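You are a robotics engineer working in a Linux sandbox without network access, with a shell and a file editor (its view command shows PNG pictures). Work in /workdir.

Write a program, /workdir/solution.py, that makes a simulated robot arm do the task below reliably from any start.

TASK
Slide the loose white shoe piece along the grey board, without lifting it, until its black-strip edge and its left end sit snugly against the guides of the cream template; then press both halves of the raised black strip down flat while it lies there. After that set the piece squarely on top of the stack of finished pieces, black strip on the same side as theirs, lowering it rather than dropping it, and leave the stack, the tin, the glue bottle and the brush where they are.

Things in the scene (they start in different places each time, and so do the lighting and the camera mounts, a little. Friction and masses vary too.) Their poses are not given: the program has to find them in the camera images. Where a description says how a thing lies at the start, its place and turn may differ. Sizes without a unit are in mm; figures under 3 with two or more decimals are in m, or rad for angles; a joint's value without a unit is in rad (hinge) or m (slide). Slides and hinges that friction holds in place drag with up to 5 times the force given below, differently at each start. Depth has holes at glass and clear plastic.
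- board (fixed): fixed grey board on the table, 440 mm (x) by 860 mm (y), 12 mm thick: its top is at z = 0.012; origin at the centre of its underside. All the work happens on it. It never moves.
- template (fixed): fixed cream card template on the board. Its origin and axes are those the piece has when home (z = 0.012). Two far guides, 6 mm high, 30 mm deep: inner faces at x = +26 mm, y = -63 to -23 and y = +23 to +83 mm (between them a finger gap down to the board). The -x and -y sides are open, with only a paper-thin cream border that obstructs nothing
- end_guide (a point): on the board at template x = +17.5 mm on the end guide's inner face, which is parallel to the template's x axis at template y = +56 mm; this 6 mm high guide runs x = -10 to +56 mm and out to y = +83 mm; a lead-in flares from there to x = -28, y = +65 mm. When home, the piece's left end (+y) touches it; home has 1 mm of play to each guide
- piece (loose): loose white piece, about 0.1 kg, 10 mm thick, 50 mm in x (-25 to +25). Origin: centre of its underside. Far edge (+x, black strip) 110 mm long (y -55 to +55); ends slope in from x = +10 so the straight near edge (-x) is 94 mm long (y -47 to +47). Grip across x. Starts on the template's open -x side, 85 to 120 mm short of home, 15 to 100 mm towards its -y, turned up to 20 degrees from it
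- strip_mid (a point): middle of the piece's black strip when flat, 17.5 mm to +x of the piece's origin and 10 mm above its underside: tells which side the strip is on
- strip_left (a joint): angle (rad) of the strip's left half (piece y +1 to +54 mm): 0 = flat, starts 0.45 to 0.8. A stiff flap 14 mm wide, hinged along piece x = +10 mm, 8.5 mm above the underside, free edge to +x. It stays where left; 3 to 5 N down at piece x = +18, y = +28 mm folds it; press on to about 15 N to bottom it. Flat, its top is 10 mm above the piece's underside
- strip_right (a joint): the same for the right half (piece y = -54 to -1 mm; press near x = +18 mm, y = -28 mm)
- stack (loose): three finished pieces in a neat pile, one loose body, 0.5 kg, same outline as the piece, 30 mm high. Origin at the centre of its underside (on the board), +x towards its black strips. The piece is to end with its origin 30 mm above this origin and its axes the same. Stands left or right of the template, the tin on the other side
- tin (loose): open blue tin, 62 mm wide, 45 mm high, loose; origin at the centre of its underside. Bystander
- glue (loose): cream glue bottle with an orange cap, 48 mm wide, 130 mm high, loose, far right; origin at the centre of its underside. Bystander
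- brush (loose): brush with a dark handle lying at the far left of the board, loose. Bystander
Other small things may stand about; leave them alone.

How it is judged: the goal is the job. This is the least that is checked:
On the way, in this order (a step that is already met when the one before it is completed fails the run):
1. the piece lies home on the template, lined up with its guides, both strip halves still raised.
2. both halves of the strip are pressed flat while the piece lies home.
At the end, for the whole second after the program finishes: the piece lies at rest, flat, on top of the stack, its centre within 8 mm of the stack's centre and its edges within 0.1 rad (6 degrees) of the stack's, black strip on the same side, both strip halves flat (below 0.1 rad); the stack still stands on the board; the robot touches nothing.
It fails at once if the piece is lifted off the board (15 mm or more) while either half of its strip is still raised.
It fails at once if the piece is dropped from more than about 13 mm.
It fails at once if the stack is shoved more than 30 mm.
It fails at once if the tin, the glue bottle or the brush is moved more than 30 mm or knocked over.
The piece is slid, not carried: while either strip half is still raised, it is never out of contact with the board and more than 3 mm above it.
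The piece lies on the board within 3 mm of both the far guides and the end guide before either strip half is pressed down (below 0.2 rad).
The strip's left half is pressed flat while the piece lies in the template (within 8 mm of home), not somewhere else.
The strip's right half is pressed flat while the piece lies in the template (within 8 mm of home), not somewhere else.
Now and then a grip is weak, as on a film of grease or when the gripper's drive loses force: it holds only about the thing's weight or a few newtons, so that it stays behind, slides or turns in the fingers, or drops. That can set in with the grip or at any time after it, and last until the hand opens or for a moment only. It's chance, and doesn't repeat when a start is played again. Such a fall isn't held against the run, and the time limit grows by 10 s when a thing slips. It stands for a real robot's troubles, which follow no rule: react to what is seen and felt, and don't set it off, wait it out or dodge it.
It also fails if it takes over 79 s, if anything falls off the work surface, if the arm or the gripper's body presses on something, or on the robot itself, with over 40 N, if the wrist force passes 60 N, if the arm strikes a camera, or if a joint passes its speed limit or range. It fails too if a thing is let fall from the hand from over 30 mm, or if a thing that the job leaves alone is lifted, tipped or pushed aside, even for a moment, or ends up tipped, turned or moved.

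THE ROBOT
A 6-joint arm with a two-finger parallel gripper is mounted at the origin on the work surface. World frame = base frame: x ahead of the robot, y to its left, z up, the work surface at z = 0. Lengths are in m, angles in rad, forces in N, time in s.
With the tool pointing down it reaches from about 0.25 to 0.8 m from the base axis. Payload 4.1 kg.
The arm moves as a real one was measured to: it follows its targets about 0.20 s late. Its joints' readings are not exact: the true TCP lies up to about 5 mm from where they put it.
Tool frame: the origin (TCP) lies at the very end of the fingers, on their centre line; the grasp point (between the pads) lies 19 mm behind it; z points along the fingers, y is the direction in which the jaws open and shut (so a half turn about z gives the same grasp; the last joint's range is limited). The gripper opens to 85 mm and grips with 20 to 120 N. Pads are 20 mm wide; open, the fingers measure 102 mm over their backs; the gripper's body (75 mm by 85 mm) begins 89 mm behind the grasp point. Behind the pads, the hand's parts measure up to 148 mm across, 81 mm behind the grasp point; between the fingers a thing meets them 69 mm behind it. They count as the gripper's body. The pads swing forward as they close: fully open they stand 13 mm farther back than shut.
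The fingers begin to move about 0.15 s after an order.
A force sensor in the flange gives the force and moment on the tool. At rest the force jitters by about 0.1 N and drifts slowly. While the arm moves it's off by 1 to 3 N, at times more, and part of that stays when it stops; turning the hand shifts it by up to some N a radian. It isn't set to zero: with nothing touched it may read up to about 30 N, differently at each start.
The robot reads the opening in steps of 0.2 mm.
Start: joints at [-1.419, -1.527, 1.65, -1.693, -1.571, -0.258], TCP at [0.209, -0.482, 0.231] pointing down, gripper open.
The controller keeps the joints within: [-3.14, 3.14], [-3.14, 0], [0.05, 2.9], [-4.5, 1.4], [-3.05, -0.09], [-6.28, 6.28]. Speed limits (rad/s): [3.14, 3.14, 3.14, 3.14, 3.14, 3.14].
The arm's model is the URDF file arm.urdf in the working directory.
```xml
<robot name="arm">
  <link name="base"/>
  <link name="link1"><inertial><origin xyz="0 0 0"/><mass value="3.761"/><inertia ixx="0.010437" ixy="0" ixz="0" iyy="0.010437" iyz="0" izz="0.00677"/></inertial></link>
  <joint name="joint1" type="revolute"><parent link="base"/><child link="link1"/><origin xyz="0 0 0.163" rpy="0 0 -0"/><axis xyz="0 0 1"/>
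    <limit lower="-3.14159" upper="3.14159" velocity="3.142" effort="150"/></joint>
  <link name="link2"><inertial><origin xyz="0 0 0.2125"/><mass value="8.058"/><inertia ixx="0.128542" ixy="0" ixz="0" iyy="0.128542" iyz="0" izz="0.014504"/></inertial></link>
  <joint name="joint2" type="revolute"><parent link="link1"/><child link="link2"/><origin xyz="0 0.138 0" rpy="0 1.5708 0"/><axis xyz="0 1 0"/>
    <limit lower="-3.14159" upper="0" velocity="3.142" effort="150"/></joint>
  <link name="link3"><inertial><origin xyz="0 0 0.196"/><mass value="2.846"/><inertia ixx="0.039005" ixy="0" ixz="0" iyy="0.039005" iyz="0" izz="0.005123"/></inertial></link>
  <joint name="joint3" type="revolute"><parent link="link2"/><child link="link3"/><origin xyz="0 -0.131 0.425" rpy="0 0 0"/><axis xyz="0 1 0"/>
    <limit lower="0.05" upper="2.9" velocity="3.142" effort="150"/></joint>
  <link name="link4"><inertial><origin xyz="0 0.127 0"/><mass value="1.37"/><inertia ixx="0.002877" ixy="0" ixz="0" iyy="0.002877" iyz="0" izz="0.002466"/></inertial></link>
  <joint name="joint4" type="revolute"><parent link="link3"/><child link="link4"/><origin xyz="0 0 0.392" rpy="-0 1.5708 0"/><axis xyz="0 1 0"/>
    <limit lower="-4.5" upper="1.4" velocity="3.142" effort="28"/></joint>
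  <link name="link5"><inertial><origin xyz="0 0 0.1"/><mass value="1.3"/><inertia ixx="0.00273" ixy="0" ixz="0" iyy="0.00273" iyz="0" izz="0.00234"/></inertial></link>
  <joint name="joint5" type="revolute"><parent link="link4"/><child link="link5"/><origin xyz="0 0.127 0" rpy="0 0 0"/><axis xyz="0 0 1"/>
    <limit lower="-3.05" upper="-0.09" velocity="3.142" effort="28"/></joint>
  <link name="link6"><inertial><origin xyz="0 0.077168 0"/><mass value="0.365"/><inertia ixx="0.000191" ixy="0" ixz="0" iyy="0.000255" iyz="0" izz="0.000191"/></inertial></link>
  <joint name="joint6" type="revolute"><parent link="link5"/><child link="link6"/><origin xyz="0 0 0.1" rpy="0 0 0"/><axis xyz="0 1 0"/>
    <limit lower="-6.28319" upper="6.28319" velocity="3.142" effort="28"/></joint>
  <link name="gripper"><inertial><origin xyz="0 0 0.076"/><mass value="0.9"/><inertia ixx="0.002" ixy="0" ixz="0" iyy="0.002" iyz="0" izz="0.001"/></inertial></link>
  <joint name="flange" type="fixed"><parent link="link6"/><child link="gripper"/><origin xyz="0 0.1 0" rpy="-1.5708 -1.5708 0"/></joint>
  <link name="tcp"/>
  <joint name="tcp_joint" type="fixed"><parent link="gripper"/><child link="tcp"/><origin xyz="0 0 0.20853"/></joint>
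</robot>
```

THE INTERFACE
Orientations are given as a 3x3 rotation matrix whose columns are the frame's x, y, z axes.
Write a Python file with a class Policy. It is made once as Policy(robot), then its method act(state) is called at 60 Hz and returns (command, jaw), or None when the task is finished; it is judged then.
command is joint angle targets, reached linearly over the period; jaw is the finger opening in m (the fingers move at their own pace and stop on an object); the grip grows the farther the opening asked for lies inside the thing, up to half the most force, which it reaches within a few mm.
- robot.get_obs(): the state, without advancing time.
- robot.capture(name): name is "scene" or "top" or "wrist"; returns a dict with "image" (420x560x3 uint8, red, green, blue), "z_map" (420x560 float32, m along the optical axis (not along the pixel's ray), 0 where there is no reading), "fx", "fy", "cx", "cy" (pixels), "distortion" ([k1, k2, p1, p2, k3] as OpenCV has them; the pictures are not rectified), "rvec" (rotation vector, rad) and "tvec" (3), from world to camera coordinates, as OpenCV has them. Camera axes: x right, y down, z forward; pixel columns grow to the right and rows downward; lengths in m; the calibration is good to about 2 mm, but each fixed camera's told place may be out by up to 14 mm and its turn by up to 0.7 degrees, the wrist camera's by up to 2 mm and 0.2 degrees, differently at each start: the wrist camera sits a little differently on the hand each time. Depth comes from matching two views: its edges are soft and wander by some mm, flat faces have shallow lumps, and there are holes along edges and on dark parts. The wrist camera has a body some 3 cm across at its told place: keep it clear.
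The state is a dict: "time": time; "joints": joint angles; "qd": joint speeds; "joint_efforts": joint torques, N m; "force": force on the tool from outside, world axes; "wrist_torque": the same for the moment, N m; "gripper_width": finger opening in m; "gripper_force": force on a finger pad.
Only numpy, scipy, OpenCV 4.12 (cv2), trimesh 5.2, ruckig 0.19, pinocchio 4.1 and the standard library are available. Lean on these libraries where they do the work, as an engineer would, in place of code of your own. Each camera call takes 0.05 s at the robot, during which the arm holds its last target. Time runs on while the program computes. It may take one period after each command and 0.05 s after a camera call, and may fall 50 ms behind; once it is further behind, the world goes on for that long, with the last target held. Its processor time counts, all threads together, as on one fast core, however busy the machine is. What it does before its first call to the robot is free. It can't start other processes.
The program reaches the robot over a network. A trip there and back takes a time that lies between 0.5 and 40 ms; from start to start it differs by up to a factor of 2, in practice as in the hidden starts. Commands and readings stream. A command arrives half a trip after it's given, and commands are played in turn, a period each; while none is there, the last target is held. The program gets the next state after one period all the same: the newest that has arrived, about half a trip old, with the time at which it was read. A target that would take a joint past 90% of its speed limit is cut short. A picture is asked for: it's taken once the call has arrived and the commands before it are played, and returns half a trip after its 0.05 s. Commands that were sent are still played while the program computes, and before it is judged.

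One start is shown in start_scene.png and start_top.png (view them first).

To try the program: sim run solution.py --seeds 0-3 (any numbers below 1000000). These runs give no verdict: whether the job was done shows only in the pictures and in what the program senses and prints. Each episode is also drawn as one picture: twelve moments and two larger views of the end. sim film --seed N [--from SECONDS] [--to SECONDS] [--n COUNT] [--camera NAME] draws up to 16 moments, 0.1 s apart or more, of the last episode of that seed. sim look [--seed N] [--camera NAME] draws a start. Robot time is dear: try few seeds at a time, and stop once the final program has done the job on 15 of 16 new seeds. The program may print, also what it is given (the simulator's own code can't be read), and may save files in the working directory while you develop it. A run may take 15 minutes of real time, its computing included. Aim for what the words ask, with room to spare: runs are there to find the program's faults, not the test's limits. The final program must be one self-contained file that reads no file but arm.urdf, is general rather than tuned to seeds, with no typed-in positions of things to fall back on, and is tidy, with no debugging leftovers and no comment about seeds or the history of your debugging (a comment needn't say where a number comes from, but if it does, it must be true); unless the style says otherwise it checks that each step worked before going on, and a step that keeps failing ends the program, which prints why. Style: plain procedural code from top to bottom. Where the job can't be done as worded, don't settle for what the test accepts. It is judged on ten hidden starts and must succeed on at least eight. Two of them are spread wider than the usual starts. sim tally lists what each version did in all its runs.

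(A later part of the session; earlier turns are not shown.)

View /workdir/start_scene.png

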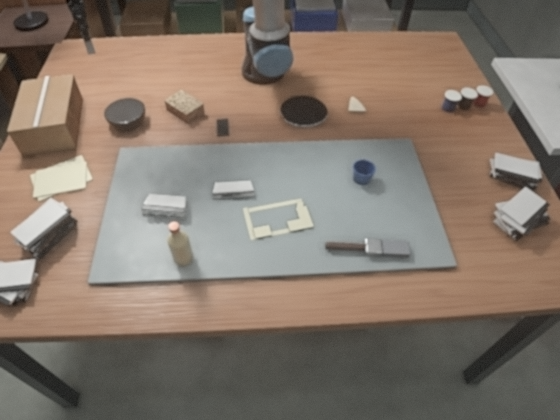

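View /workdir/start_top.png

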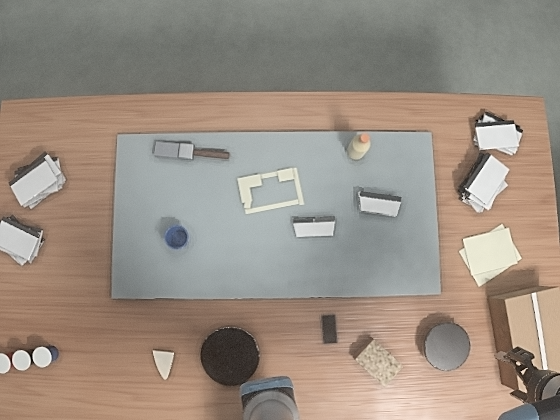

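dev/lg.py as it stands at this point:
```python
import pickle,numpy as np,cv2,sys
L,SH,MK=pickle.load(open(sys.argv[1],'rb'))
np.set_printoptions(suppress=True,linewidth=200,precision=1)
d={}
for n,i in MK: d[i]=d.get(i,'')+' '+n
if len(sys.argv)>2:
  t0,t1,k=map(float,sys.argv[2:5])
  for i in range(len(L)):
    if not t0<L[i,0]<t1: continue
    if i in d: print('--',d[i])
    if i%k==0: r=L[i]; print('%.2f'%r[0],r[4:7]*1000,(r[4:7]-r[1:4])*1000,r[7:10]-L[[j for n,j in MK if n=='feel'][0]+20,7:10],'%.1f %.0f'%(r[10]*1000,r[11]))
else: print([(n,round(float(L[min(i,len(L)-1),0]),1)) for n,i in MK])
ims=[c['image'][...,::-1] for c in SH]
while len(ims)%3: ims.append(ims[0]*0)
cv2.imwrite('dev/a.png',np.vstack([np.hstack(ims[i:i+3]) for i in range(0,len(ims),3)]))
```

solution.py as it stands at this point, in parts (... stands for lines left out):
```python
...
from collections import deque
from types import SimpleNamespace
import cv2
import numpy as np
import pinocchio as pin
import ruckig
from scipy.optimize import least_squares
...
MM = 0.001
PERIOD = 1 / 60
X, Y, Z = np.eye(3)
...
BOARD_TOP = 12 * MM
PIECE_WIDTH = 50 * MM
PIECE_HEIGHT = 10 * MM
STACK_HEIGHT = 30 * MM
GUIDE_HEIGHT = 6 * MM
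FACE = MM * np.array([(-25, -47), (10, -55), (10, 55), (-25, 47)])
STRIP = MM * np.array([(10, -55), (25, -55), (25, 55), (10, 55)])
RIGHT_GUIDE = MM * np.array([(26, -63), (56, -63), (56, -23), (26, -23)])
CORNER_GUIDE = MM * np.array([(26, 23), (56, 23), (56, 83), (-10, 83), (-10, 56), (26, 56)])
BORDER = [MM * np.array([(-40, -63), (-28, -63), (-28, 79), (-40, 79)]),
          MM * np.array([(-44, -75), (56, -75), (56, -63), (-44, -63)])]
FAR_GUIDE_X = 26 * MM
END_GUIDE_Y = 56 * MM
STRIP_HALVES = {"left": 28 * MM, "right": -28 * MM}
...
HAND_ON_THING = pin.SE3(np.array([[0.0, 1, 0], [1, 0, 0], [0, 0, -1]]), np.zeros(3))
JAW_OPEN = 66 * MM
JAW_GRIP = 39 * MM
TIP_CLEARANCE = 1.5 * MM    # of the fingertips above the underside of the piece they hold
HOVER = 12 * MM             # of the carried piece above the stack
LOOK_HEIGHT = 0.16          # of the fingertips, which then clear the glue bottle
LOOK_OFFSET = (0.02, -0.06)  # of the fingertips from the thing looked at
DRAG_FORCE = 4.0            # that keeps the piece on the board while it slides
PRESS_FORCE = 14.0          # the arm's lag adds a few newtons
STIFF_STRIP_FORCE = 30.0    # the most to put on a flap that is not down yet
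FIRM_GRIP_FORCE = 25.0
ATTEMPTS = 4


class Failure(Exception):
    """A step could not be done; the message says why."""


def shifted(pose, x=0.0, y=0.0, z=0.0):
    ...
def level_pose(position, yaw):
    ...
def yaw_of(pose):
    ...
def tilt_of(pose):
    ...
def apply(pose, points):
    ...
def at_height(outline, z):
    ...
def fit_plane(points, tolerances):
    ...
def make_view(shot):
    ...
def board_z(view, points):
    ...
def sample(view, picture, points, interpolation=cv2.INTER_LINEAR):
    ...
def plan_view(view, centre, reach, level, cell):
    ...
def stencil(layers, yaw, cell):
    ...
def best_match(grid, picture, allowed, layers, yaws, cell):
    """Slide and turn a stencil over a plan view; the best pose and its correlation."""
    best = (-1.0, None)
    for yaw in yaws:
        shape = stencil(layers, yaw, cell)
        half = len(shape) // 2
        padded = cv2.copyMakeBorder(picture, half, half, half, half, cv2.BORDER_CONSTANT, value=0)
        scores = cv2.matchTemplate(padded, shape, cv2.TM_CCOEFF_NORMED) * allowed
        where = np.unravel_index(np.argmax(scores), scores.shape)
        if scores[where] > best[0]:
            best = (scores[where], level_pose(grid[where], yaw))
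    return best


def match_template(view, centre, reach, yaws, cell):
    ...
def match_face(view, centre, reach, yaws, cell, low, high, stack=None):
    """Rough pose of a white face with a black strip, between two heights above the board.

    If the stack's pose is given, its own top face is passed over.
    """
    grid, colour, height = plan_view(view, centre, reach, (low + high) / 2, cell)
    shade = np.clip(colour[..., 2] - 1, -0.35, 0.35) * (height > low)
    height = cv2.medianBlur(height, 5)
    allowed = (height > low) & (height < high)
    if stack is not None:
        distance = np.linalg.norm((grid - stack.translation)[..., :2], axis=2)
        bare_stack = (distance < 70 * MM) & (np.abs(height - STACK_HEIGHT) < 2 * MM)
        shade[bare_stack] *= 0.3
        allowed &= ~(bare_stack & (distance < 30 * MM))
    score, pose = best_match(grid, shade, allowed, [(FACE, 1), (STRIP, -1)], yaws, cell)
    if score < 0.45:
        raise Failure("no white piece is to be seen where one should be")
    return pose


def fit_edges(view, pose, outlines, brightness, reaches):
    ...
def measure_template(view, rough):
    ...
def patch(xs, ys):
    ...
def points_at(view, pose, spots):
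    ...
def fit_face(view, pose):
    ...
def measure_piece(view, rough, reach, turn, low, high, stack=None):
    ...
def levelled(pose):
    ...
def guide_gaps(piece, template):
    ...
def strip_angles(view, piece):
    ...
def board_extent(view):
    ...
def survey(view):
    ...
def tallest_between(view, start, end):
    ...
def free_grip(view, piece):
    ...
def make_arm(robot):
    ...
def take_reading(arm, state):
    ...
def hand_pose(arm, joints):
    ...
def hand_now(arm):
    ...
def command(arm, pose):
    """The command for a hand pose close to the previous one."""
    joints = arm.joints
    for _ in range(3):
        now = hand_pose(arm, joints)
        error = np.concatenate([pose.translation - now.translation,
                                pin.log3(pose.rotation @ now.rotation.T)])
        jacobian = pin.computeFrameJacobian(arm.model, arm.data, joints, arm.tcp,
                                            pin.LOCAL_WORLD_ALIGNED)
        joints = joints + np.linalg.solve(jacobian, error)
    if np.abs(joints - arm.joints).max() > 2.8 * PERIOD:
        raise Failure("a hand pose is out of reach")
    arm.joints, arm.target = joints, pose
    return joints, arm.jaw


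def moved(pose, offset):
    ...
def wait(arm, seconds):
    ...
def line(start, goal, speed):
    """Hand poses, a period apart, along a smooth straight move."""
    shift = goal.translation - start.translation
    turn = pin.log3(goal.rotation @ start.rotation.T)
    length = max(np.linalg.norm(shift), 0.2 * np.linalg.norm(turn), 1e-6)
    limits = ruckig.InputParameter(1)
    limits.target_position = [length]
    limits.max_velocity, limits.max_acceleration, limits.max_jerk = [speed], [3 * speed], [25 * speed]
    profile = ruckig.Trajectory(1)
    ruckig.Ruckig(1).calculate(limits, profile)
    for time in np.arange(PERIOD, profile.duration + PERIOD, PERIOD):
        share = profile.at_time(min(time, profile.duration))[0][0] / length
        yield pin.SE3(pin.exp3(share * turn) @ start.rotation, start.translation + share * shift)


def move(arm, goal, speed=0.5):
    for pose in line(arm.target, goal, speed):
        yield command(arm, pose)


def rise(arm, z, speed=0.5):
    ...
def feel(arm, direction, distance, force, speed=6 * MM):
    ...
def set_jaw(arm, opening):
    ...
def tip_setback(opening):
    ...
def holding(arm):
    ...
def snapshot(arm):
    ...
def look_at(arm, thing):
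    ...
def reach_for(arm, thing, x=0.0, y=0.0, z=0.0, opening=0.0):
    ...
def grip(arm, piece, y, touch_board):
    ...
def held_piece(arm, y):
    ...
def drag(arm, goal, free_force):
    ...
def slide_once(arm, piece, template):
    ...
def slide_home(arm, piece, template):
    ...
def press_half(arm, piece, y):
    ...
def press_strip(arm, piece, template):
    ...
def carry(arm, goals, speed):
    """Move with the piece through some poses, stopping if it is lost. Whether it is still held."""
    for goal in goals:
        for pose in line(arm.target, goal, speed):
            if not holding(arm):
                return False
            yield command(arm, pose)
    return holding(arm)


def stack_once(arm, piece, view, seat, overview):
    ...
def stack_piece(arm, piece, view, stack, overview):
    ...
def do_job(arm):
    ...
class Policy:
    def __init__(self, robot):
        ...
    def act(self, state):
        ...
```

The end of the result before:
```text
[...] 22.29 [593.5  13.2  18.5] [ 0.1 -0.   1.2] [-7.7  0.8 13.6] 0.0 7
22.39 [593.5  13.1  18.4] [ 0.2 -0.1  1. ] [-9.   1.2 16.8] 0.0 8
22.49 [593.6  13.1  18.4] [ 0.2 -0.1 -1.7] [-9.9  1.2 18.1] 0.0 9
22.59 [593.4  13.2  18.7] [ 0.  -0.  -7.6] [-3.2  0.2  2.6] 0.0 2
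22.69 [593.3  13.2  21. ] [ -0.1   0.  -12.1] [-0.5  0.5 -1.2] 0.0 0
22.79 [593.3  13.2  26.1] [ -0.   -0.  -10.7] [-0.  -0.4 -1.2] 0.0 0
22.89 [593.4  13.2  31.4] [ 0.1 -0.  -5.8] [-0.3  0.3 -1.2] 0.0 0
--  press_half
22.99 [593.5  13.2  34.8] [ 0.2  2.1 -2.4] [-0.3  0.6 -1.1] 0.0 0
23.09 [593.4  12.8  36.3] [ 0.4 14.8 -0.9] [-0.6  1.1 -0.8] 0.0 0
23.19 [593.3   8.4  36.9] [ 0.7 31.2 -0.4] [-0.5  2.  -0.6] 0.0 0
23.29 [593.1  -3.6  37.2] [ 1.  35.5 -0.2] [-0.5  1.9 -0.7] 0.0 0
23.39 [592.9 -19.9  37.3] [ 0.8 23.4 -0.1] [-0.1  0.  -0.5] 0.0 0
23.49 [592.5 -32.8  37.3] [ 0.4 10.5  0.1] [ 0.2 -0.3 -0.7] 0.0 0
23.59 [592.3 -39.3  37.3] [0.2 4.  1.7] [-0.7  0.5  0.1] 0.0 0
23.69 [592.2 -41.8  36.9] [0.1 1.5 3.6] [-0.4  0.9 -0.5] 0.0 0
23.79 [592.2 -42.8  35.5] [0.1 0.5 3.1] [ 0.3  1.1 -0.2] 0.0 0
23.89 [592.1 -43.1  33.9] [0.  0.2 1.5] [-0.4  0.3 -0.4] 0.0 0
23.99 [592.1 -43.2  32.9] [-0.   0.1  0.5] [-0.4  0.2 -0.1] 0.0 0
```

```bash
cd /workdir; cat > dev/inj.py <<'E'

_Q=Policy; SEAT=[]
_so=stack_once
def stack_once(arm,piece,view,seat,ov):
    SEAT.append((seat,piece)); return _so(arm,piece,view,seat,ov)
class Policy(_Q):
    t0=None
    def act(s,st):
        c=super().act(st)
        if c is None: return c
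        p=s.arm.target.translation; names=[n for n,_ in MK]
        if s.t0 is None and 'carry' in names:
            d=np.linalg.norm((hand_now(s.arm).translation-SEAT[0][0].translation)[:2]); d0=np.linalg.norm((hand_now(s.arm).translation-SEAT[0][1].translation)[:2])
            if (MODE=='lean' and d<.125) or (MODE=='guide' and p[2]>.047) or (MODE=='askew' and d<.05): s.t0=st['time']; print('inject')
        if s.t0 is not None and st['time']<s.t0+.4: return c[0],.056
        if MODE=='guide' and names.count('drag')==1 and names[-1]=='drag': return c[0],.0515
        return c
E
cat > dev/goi.sh <<'E'
cd /workdir; (cat solution.py dev/tail.py dev/inj.py; echo "MODE='$2'") > dev/dbg_$2.py; sim run dev/dbg_$2.py --seeds $1
E
sh dev/goi.sh 9 lean; sh dev/goi.sh 10 guide; sh dev/goi.sh 11 askew
```

```text
seed 9: ran (3.85 s, 0.13 s of it while the program computed)
  peaks (forces smoothed over 0.04 s; joint_speed as a share of its limit): {'wrist_N': 1.69, 'joint_speed': 0.61}
  printed:
    2.5 giving up: a hand pose is out of reach
    2.5 dev/log/221359.pkl bias [0. 0. 0.]
seed 9 drawn, picture: /workdir/pics/film_11_9.png
1 run
seed 10: ran (55.4 s, 1.22 s of it while the program computed)
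  peaks (forces smoothed over 0.04 s; joint_speed as a share of its limit): {'wrist_N': 23.89, 'joint_speed': 0.44}
  printed:
    11.6 the piece slipped in the fingers
    14.0 gaps to the guides: [62.6 54.8 19.5] mm
    26.2 gaps to the guides: [0.4 0.5 0. ] mm
    37.5 strip angles: [-0.01 -0.03] rad, gaps: [-0.1  0.   0. ] mm
    41.5 the piece fell from the fingers
    42.1 inject
    43.6 piece from its seat: [ 181.4 -102.5  -30.2] mm, -0.062 rad
    53.9 piece from its seat: [-0.7  0.5  0. ] mm, -0.003 rad
    53.9 done
    53.9 dev/log/221900.pkl bias [1.5 0.  2.2]
seed 10 drawn, picture: /workdir/pics/film_12_10.png
1 run
seed 11: ran (39.37 s, 0.63 s of it while the program computed)
  peaks (forces smoothed over 0.04 s; joint_speed as a share of its limit): {'wrist_N': 28.5, 'joint_speed': 0.4}
  printed:
    18.1 gaps to the guides: [-0.3 -0.4 -1. ] mm
    29.7 strip angles: [ 0.02 -0.05] rad, gaps: [-0.8 -0.8 -1. ] mm
    35.4 inject
    35.7 the piece fell from the fingers
    37.9 piece from its seat: [ 2.6  0.2 -0. ] mm, -0.010 rad
    37.9 done
    37.9 dev/log/222287.pkl bias [ 0.   0.  -0.8]
seed 11 drawn, picture: /workdir/pics/film_13_11.png
1 run
```

```bash
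cd /workdir; cat > dev/t2.py <<'E'
import sys,pickle,glob; sys.path.insert(0,'.')
import solution as S
from solution import *
bm=S.best_match
def b(*a):
    r=bm(*a); print('  %.2f'%r[0],(r[1].translation*1000).round(),round(np.degrees(yaw_of(r[1]))),end=''); return r
S.best_match=b
for f in sorted(glob.glob('dev/log/*.pkl')):
    L,SH,MK=pickle.load(open(f,'rb')); print(f,end='')
    survey(make_view(SH[0])); print()
E
python3 dev/t2.py; python3 dev/lg.py dev/log/221359.pkl;  python3 -c "
import pickle;L,_,_=pickle.load(open('dev/log/221359.pkl','rb'));print(L[-40::4,:4])"
```

View /workdir/dev/a.png

```text
dev/log/219382.pkl  0.87 [635. -60.  27.] -12  0.86 [545. -63.  32.] 0  0.82 [ 629. -225.   51.] -12
dev/log/219390.pkl  0.88 [547. 114.  15.] 12  0.91 [454.  30.  19.] 6  0.85 [502. 282.  41.] 0
dev/log/220619.pkl  0.88 [589.  14.  13.] -6  0.90 [466. -40.  18.] -24  0.81 [ 481. -217.   37.] -6
dev/log/220621.pkl  0.83 [605. 149.   4.] -12  0.73 [497. 101.   9.] -24  0.86 [575. 368.  29.] 0
dev/log/220622.pkl  0.84 [603.   7.  22.] 0  0.80 [519. -29.  27.] -12  0.86 [ 450. -284.   48.] 12
dev/log/220625.pkl  0.86 [584.  74.  25.] 0  0.84 [473.   5.  30.] -12  0.87 [ 431. -235.   51.] 0
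dev/log/220971.pkl  0.87 [596. -56.  16.] -6  0.82 [488. -68.  20.] 6  0.87 [572. 217.  40.] -6
dev/log/220978.pkl  0.88 [575. -28.  26.] 6  0.70 [ 494. -100.   31.] 0  0.83 [ 527. -244.   50.] -6
dev/log/221359.pkl  1.00 [608. 257.  18.] -168  0.86 [611.  -1.  24.] 24  0.88 [ 446. -259.   42.] -12
dev/log/221900.pkl  0.86 [608. 115.  14.] -6  0.90 [497.  43.  18.] 6  0.86 [440. 235.  39.] -6
dev/log/222287.pkl  0.86 [568. -62.  14.] -12  0.89 [451. -59.  20.] -24  0.83 [508. 214.  38.] 0
[('look_at', 0.2), ('look_at', 2.1)]
[[ 1.7833      0.45273023 -0.32214578  0.16      ]
 [ 1.85        0.45273023 -0.32214578  0.16      ]
 [ 1.9167      0.45273023 -0.32214578  0.16      ]
 [ 1.9833      0.45273023 -0.32214578  0.16      ]
 [ 2.1333      0.45273023 -0.32214578  0.16      ]
 [ 2.2         0.45284779 -0.32153979  0.16      ]
 [ 2.2667      0.45366977 -0.31730274  0.16      ]
 [ 2.3333      0.45570121 -0.3068313   0.16      ]
 [ 2.4         0.4590023  -0.28981521  0.16      ]
 [ 2.4667      0.46357304 -0.26625448  0.16      ]]
```

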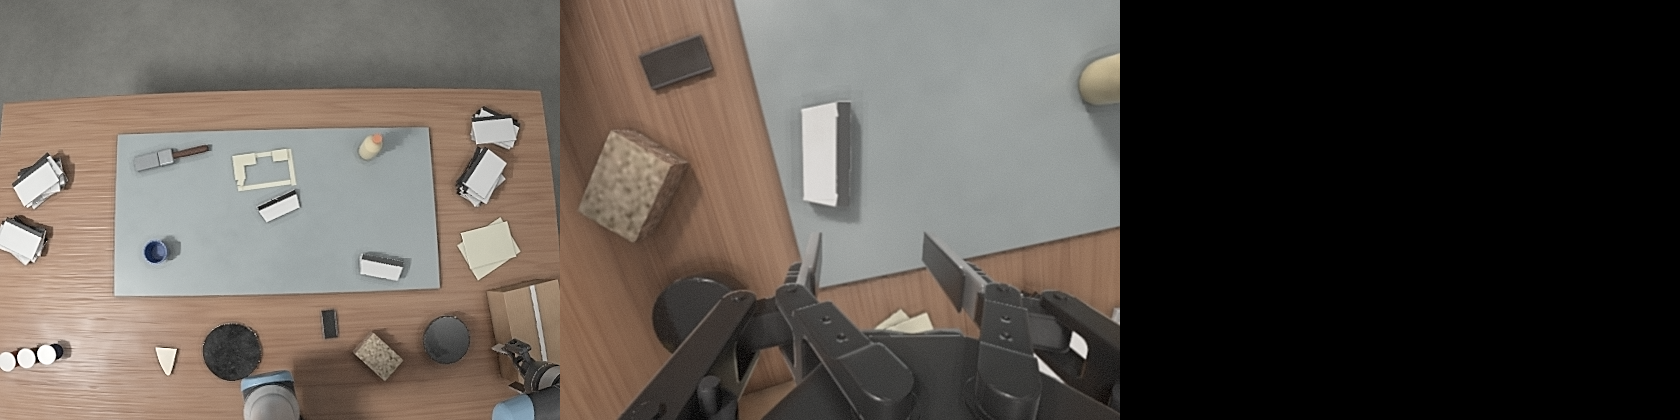

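```bash
cd /workdir; python3 - <<'E'
s=open('solution.py').read()
def rep(a,b):
    global s
    assert s.count(a)==1,(s.count(a),a); s=s.replace(a,b)
rep('''    best = (-1.0, None)
    for yaw in yaws:
        shape = stencil(layers, yaw, cell)
        half = len(shape) // 2
        padded = cv2.copyMakeBorder(picture, half, half, half, half, cv2.BORDER_CONSTANT, value=0)
        scores = cv2.matchTemplate(padded, shape, cv2.TM_CCOEFF_NORMED) * allowed
''','''    shapes = [stencil(layers, yaw, cell) for yaw in yaws]
    size = len(shapes[0])
    padded = np.pad(picture, size // 2)
    power = cv2.boxFilter(picture ** 2, -1, (size, size), borderType=cv2.BORDER_CONSTANT)
    weight = allowed / (size * np.sqrt(power + 0.001))  # the floor keeps blank places from matching
    best = (-1.0, None)
    for yaw, shape in zip(yaws, shapes):
        scores = cv2.matchTemplate(padded, shape / np.linalg.norm(shape), cv2.TM_CCORR) * weight
''')
rep('''    if np.abs(joints - arm.joints).max() > 2.8 * PERIOD:''','''    if np.abs(joints - arm.joints).max() > 0.15:''')
rep('''    for pose in line(arm.target, goal, speed):
        yield command(arm, pose)


def rise''','''    """A straight move, slowed wherever a joint would turn too fast."""
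    for pose in line(arm.target, goal, speed):
        before = arm.joints
        joints, jaw = command(arm, pose)
        periods = 1 + int(np.abs(joints - before).max() / (MAX_JOINT_SPEED * PERIOD))
        for step in np.linspace(before, joints, periods + 1)[1:]:
            yield step, jaw


def rise''')
rep("0.2 * np.linalg.norm(turn)","0.3 * np.linalg.norm(turn)")
rep("ATTEMPTS = 4","MAX_JOINT_SPEED = 2.4\nATTEMPTS = 4")
open('solution.py','w').write(s)
E
python3 dev/t2.py
cat > dev/t3.py <<'E'
import sys,pickle,glob; sys.path.insert(0,'.')
from solution import *
np.set_printoptions(suppress=True,precision=2)
for f in sorted(glob.glob('dev/log/*.pkl')):
    L,SH,MK=pickle.load(open(f,'rb'))
    if len(SH)!=9: continue
    T,P,S=survey(make_view(SH[0])); T=measure_template(make_view(SH[2]),T); v=make_view(SH[5]);T2=measure_template(v,T)
    p=levelled(measure_piece(v,T,.09,48,.004,.018))
    print(f,(T.inverse()*T2).translation*1000,guide_gaps(p,T)*1000,guide_gaps(p,T2)*1000,np.array(list(strip_angles(v,p).values())))
E
python3 dev/t3.py; python3 dev/lg.py dev/log/222287.pkl 12 16.5 6
```

```text
dev/log/219382.pkl  0.89 [635. -60.  27.] -12  0.84 [545. -63.  32.] 0  0.79 [ 629. -225.   51.] -12
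dev/log/219390.pkl  0.89 [547. 114.  15.] 12  0.90 [454.  30.  19.] 6  0.83 [502. 282.  41.] 0
dev/log/220619.pkl  0.89 [589.  14.  13.] -6  0.88 [466. -40.  18.] -24  0.79 [ 481. -217.   37.] -6
dev/log/220621.pkl  0.86 [605. 149.   4.] -12  0.66 [497. 101.   9.] -24  0.84 [575. 368.  29.] 0
dev/log/220622.pkl  0.86 [603.   7.  22.] 0  0.76 [519. -29.  27.] -12  0.83 [ 450. -284.   48.] 12
dev/log/220625.pkl  0.88 [584.  74.  25.] 0  0.82 [473.   5.  30.] -12  0.85 [ 431. -235.   51.] 0
dev/log/220971.pkl  0.89 [596. -56.  16.] -6  0.80 [488. -68.  20.] 6  0.86 [572. 217.  40.] -6
dev/log/220978.pkl  0.90 [575. -28.  26.] 6  0.62 [ 494. -100.   31.] 0  0.80 [ 527. -244.   50.] -6
dev/log/221359.pkl  0.90 [704.  29.  19.] 6  0.85 [611.  -1.  24.] 24  0.86 [ 446. -259.   42.] -12
dev/log/221900.pkl  0.88 [608. 115.  14.] -6  0.89 [497.  43.  18.] 6  0.85 [440. 235.  39.] -6
dev/log/222287.pkl  0.89 [568. -62.  14.] -12  0.87 [451. -59.  20.] -24  0.81 [508. 211.  38.] 0
dev/log/219382.pkl [ 0.11 -0.04 -0.05] [0.46 0.31 0.36] [0.55 0.43 0.33] [0.6  0.79]
dev/log/219390.pkl [0.06 0.15 0.09] [ 0.06  0.32 -0.23] [ 0.04  0.47 -0.12] [0.73 0.61]
dev/log/220619.pkl [-0.03 -0.07 -0.04] [ 0.2  0.1 -0. ] [ 0.14  0.09 -0.08] [0.79 0.53]
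dev/log/220621.pkl [-0.01 -0.09  0.06] [0.51 0.46 0.17] [0.59 0.35 0.1 ] [0.67 0.63]
dev/log/220622.pkl [-0.09 -0.23 -0.03] [ 0.38  0.3  -0.02] [ 0.21  0.3  -0.28] [0.66 0.46]
dev/log/220625.pkl [-0.05 -0.1  -0.05] [0.23 0.15 0.11] [ 0.05  0.24 -0.04] [0.69 0.61]
dev/log/220971.pkl [ 0.02  0.04 -0.01] [ 0.21  0.08 -0.05] [ 0.21  0.12 -0.01] [0.68 0.65]
dev/log/220978.pkl [-0.02 -0.14 -0.07] [0.24 0.04 0.18] [0.21 0.03 0.04] [0.55 0.59]
12.10 [533.4 -55.8   8.3] [-13.4   2.1   0.1] [-1.9  0.6  2.5] 45.3 61
12.20 [539.3 -56.7   8.3] [-14.4   2.3   0.2] [-1.4 -0.   1.6] 45.3 61
12.30 [545.8 -57.8   8.3] [-14.8   2.4   0.2] [-1.5 -0.   1.3] 45.3 61
12.40 [552.6 -58.9   8.3] [-14.6   2.3   0.3] [-1.1 -0.1  2. ] 45.3 61
12.50 [559.4 -60.    8.3] [-12.7   2.    0.3] [-1.9 -0.4  2.1] 45.3 61
12.60 [565.6 -61.    8.3] [-9.3  1.5  0.3] [-1.3 -0.3  2.7] 45.3 61
12.70 [570.4 -61.8   8.3] [-5.4  0.8  0.3] [-1.5 -0.3  3.4] 45.3 61
--  feel
12.80 [573.5 -62.4   8.3] [-2.3  0.3  0.3] [-1.7  0.1  4.2] 45.3 61
12.90 [575.  -62.6   8.2] [-0.8  0.1  0.3] [-2.2  0.3  4.7] 45.3 62
13.00 [575.7 -62.7   8.3] [-0.2 -0.   0.3] [-2.3  0.3  4.6] 45.3 62
13.10 [575.9 -62.7   8.3] [ 0.  -0.1  0.3] [-2.   0.5  4.7] 45.3 62
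13.20 [575.9 -62.7   8.3] [-0.4  0.   0.3] [-2.1  0.6  4.4] 45.3 62
13.30 [576.1 -62.8   8.3] [-0.8  0.1  0.3] [-2.2  0.5  4.5] 45.3 62
13.40 [576.5 -62.8   8.2] [-1.   0.1  0.3] [-2.   0.7  4.2] 45.3 62
13.50 [577.  -62.9   8.3] [-1.1  0.2  0.3] [-2.   0.4  4.6] 45.3 62
13.60 [577.6 -63.    8.3] [-1.1  0.2  0.3] [-2.5  0.5  4.4] 45.3 62
13.70 [578.2 -63.1   8.3] [-1.1  0.2  0.4] [-2.3  0.3  4.3] 45.3 62
13.80 [578.7 -63.2   8.3] [-1.1  0.2  0.3] [-2.3  0.6  4.2] 45.3 62
13.90 [579.3 -63.3   8.3] [-1.2  0.2  0.3] [-4.5  0.8  6.5] 45.3 62
14.00 [579.5 -63.4   8.2] [-1.5  0.2  0.3] [-10.8   1.9  11.6] 45.3 62
14.10 [579.6 -63.4   8.2] [ 0.2 -0.1  0.3] [-15.4   2.5  15. ] 45.3 63
14.20 [579.5 -63.4   8.2] [ 0.4 -0.1  0.3] [-10.4   1.3  10.7] 45.3 62
--  feel
14.30 [579.4 -63.4   8.3] [ 0.3 -0.2  0.3] [-6.5  0.5  7.2] 45.3 62
14.40 [579.3 -63.4   8.3] [ 0.2 -0.2  0.3] [-4.4  0.   5.8] 45.3 62
14.50 [579.3 -63.4   8.3] [ 0.1 -0.1  0.3] [-3.6  0.   5.4] 45.3 62
14.60 [579.2 -63.4   8.3] [ 0.1 -0.2  0.3] [-3.2 -0.1  5. ] 45.3 62
14.70 [579.3 -63.4   8.3] [ 0.  -0.6  0.4] [-3.   0.   5.1] 45.3 62
14.80 [579.3 -63.3   8.3] [-0.  -1.1  0.4] [-3.4 -1.   5. ] 45.3 62
14.90 [579.3 -63.1   8.3] [-0.1 -1.5  0.3] [-3.5 -1.2  5.4] 45.3 62
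15.00 [579.4 -62.6   8.3] [-0.2 -1.6  0.3] [-3.6 -1.6  5. ] 45.3 62
15.10 [579.5 -62.    8.3] [-0.2 -1.6  0.3] [-3.4 -1.4  5.4] 45.3 62
15.20 [579.6 -61.5   8.3] [-0.2 -1.6  0.4] [-3.6 -1.8  5.1] 45.3 62
15.30 [579.7 -60.9   8.3] [-0.2 -1.6  0.3] [-3.4 -2.   5.4] 45.3 62
15.40 [579.8 -60.3   8.2] [-0.2 -1.6  0.3] [-3.4 -2.   5.2] 45.3 62
15.50 [579.9 -59.7   8.3] [-0.2 -1.6  0.3] [-3.6 -2.   5.3] 45.3 62
15.60 [580.  -59.4   8.3] [-0.2 -2.   0.3] [-4.4 -5.4  5. ] 45.3 62
15.70 [580.  -59.2   8.3] [0.1 0.  0.4] [-5.3 -8.9  5.1] 45.3 62
15.80 [580.  -59.3   8.3] [0.1 0.2 0.3] [-5.2 -7.9  5.3] 45.3 62
15.90 [579.9 -59.5   8.3] [0.1 0.2 0.3] [-4.1 -4.   5.5] 45.3 62
--  set_jaw
16.00 [579.9 -59.6   8.3] [0.1 0.  0.3] [-3.1 -1.2  5.4] 45.3 62
16.10 [579.9 -59.7   8.3] [0.1 0.  0.3] [-3.  -0.   5.3] 45.3 62
16.20 [579.8 -59.6   8. ] [0.  0.1 0. ] [-0.1 -0.4  0.1] 58.8 0
16.30 [579.8 -59.7   7.9] [-0. -0. -0.] [-0.2 -0.5 -0.2] 65.9 0
16.40 [579.8 -59.7   7.9] [-0. -0. -0.] [-0.2 -0.5 -0.1] 65.9 0
--  look_at
```

```bash
cd /workdir; python3 - <<'E'
s=open('solution.py').read()
def rep(a,b):
    global s
    assert s.count(a)==1,(s.count(a),a); s=s.replace(a,b)
i=s.index("    shapes = [stencil"); j=s.index("        where = np.unravel")
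s=s[:i]+'''    margin = np.ones((2 * round(7 * MM / cell) + 1,) * 2)
    best = (-1.0, None)
    for yaw in yaws:
        shape = stencil(layers, yaw, cell)
        window = cv2.dilate(np.abs(shape), margin)
        padded = np.pad(picture, len(shape) // 2)
        overlap = cv2.matchTemplate(padded, shape / np.linalg.norm(shape), cv2.TM_CCORR)
        power = cv2.matchTemplate(padded ** 2 + 0.002, window, cv2.TM_CCORR)  # floor for blank places
        scores = allowed * overlap / np.sqrt(power)
'''+s[j:]
rep("max() + 8 * MM) / cell)","max() + 10 * MM) / cell)")
i=s.index("    shade = np.clip(colour"); j=s.index("    score, pose = best_match(grid, shade")
s=s[:i]+'''    height = cv2.medianBlur(height, 5)
    shade = np.clip(colour[..., 2] - 1, -0.35, 0.35) * (height > low)
    allowed = (height > low) & (height < high)
    if stack is not None:
        distance = np.linalg.norm((grid - stack.translation)[..., :2], axis=2)
        bare_stack = (distance < 65 * MM) & (np.abs(height - STACK_HEIGHT) < 3 * MM)
        shade[bare_stack] = 0
'''+s[j:]
open('solution.py','w').write(s)
E
time python3 dev/t2.py; sed -i 's/len(SH)!=9/len(SH)<8/' dev/t3.py; python3 dev/t3.py
```

```text
dev/log/219382.pkl  0.89 [635. -60.  27.] -12  0.84 [545. -63.  32.] 0  0.79 [ 629. -225.   51.] -12
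dev/log/219390.pkl  0.89 [547. 114.  15.] 12  0.90 [454.  30.  19.] 6  0.83 [502. 282.  41.] 0
dev/log/220619.pkl  0.89 [589.  14.  13.] -6  0.88 [466. -40.  18.] -24  0.79 [ 481. -217.   37.] -6
dev/log/220621.pkl  0.86 [605. 149.   4.] -12  0.66 [497. 101.   9.] -24  0.84 [575. 368.  29.] 0
dev/log/220622.pkl  0.86 [603.   7.  22.] 0  0.76 [519. -29.  27.] -12  0.83 [ 450. -284.   48.] 12
dev/log/220625.pkl  0.88 [584.  74.  25.] 0  0.82 [473.   5.  30.] -12  0.85 [ 431. -235.   51.] 0
dev/log/220971.pkl  0.89 [596. -56.  16.] -6  0.80 [488. -68.  20.] 6  0.86 [572. 217.  40.] -6
dev/log/220978.pkl  0.90 [575. -28.  26.] 6  0.62 [ 494. -100.   31.] 0  0.80 [ 527. -244.   50.] -6
dev/log/221359.pkl  0.90 [704.  29.  19.] 6  0.85 [611.  -1.  24.] 24  0.86 [ 446. -259.   42.] -12
dev/log/221900.pkl  0.88 [608. 115.  14.] -6  0.89 [497.  43.  18.] 6  0.85 [440. 235.  39.] -6
dev/log/222287.pkl  0.89 [568. -62.  14.] -12  0.87 [451. -59.  20.] -24  0.81 [508. 211.  38.] 0
dev/log/219382.pkl [ 0.11 -0.04 -0.05] [0.46 0.31 0.36] [0.55 0.43 0.33] [0.6  0.79]
dev/log/219390.pkl [0.06 0.15 0.09] [ 0.06  0.32 -0.23] [ 0.04  0.47 -0.12] [0.73 0.61]
dev/log/220619.pkl [-0.03 -0.07 -0.04] [ 0.2  0.1 -0. ] [ 0.14  0.09 -0.08] [0.79 0.53]
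dev/log/220621.pkl [-0.01 -0.09  0.06] [0.51 0.46 0.17] [0.59 0.35 0.1 ] [0.67 0.63]
dev/log/220622.pkl [-0.09 -0.23 -0.03] [ 0.38  0.3  -0.02] [ 0.21  0.3  -0.28] [0.66 0.46]
dev/log/220625.pkl [-0.05 -0.1  -0.05] [0.23 0.15 0.11] [ 0.05  0.24 -0.04] [0.69 0.61]
dev/log/220971.pkl [ 0.02  0.04 -0.01] [ 0.21  0.08 -0.05] [ 0.21  0.12 -0.01] [0.68 0.65]
dev/log/220978.pkl [-0.02 -0.14 -0.07] [0.24 0.04 0.18] [0.21 0.03 0.04] [0.55 0.59]
dev/log/221900.pkl [-0.28  0.38 -0.26] [62.56 54.82 19.47] [62.18 54.59 19.91] [0.59 0.5 ]
dev/log/222287.pkl [ 0.16 -0.07 -0.01] [-0.27 -0.37 -1.05] [-0.12 -0.19 -1.13] [0.71 0.55]
Traceback (most recent call last):
  File "<stdin>", line 16, in <module>
  File "<stdin>", line 4, in rep
AssertionError: (0, 'max() + 8 * MM) / cell)')

real	0m3.560s
user	0m3.938s
sys	0m0.189s
```

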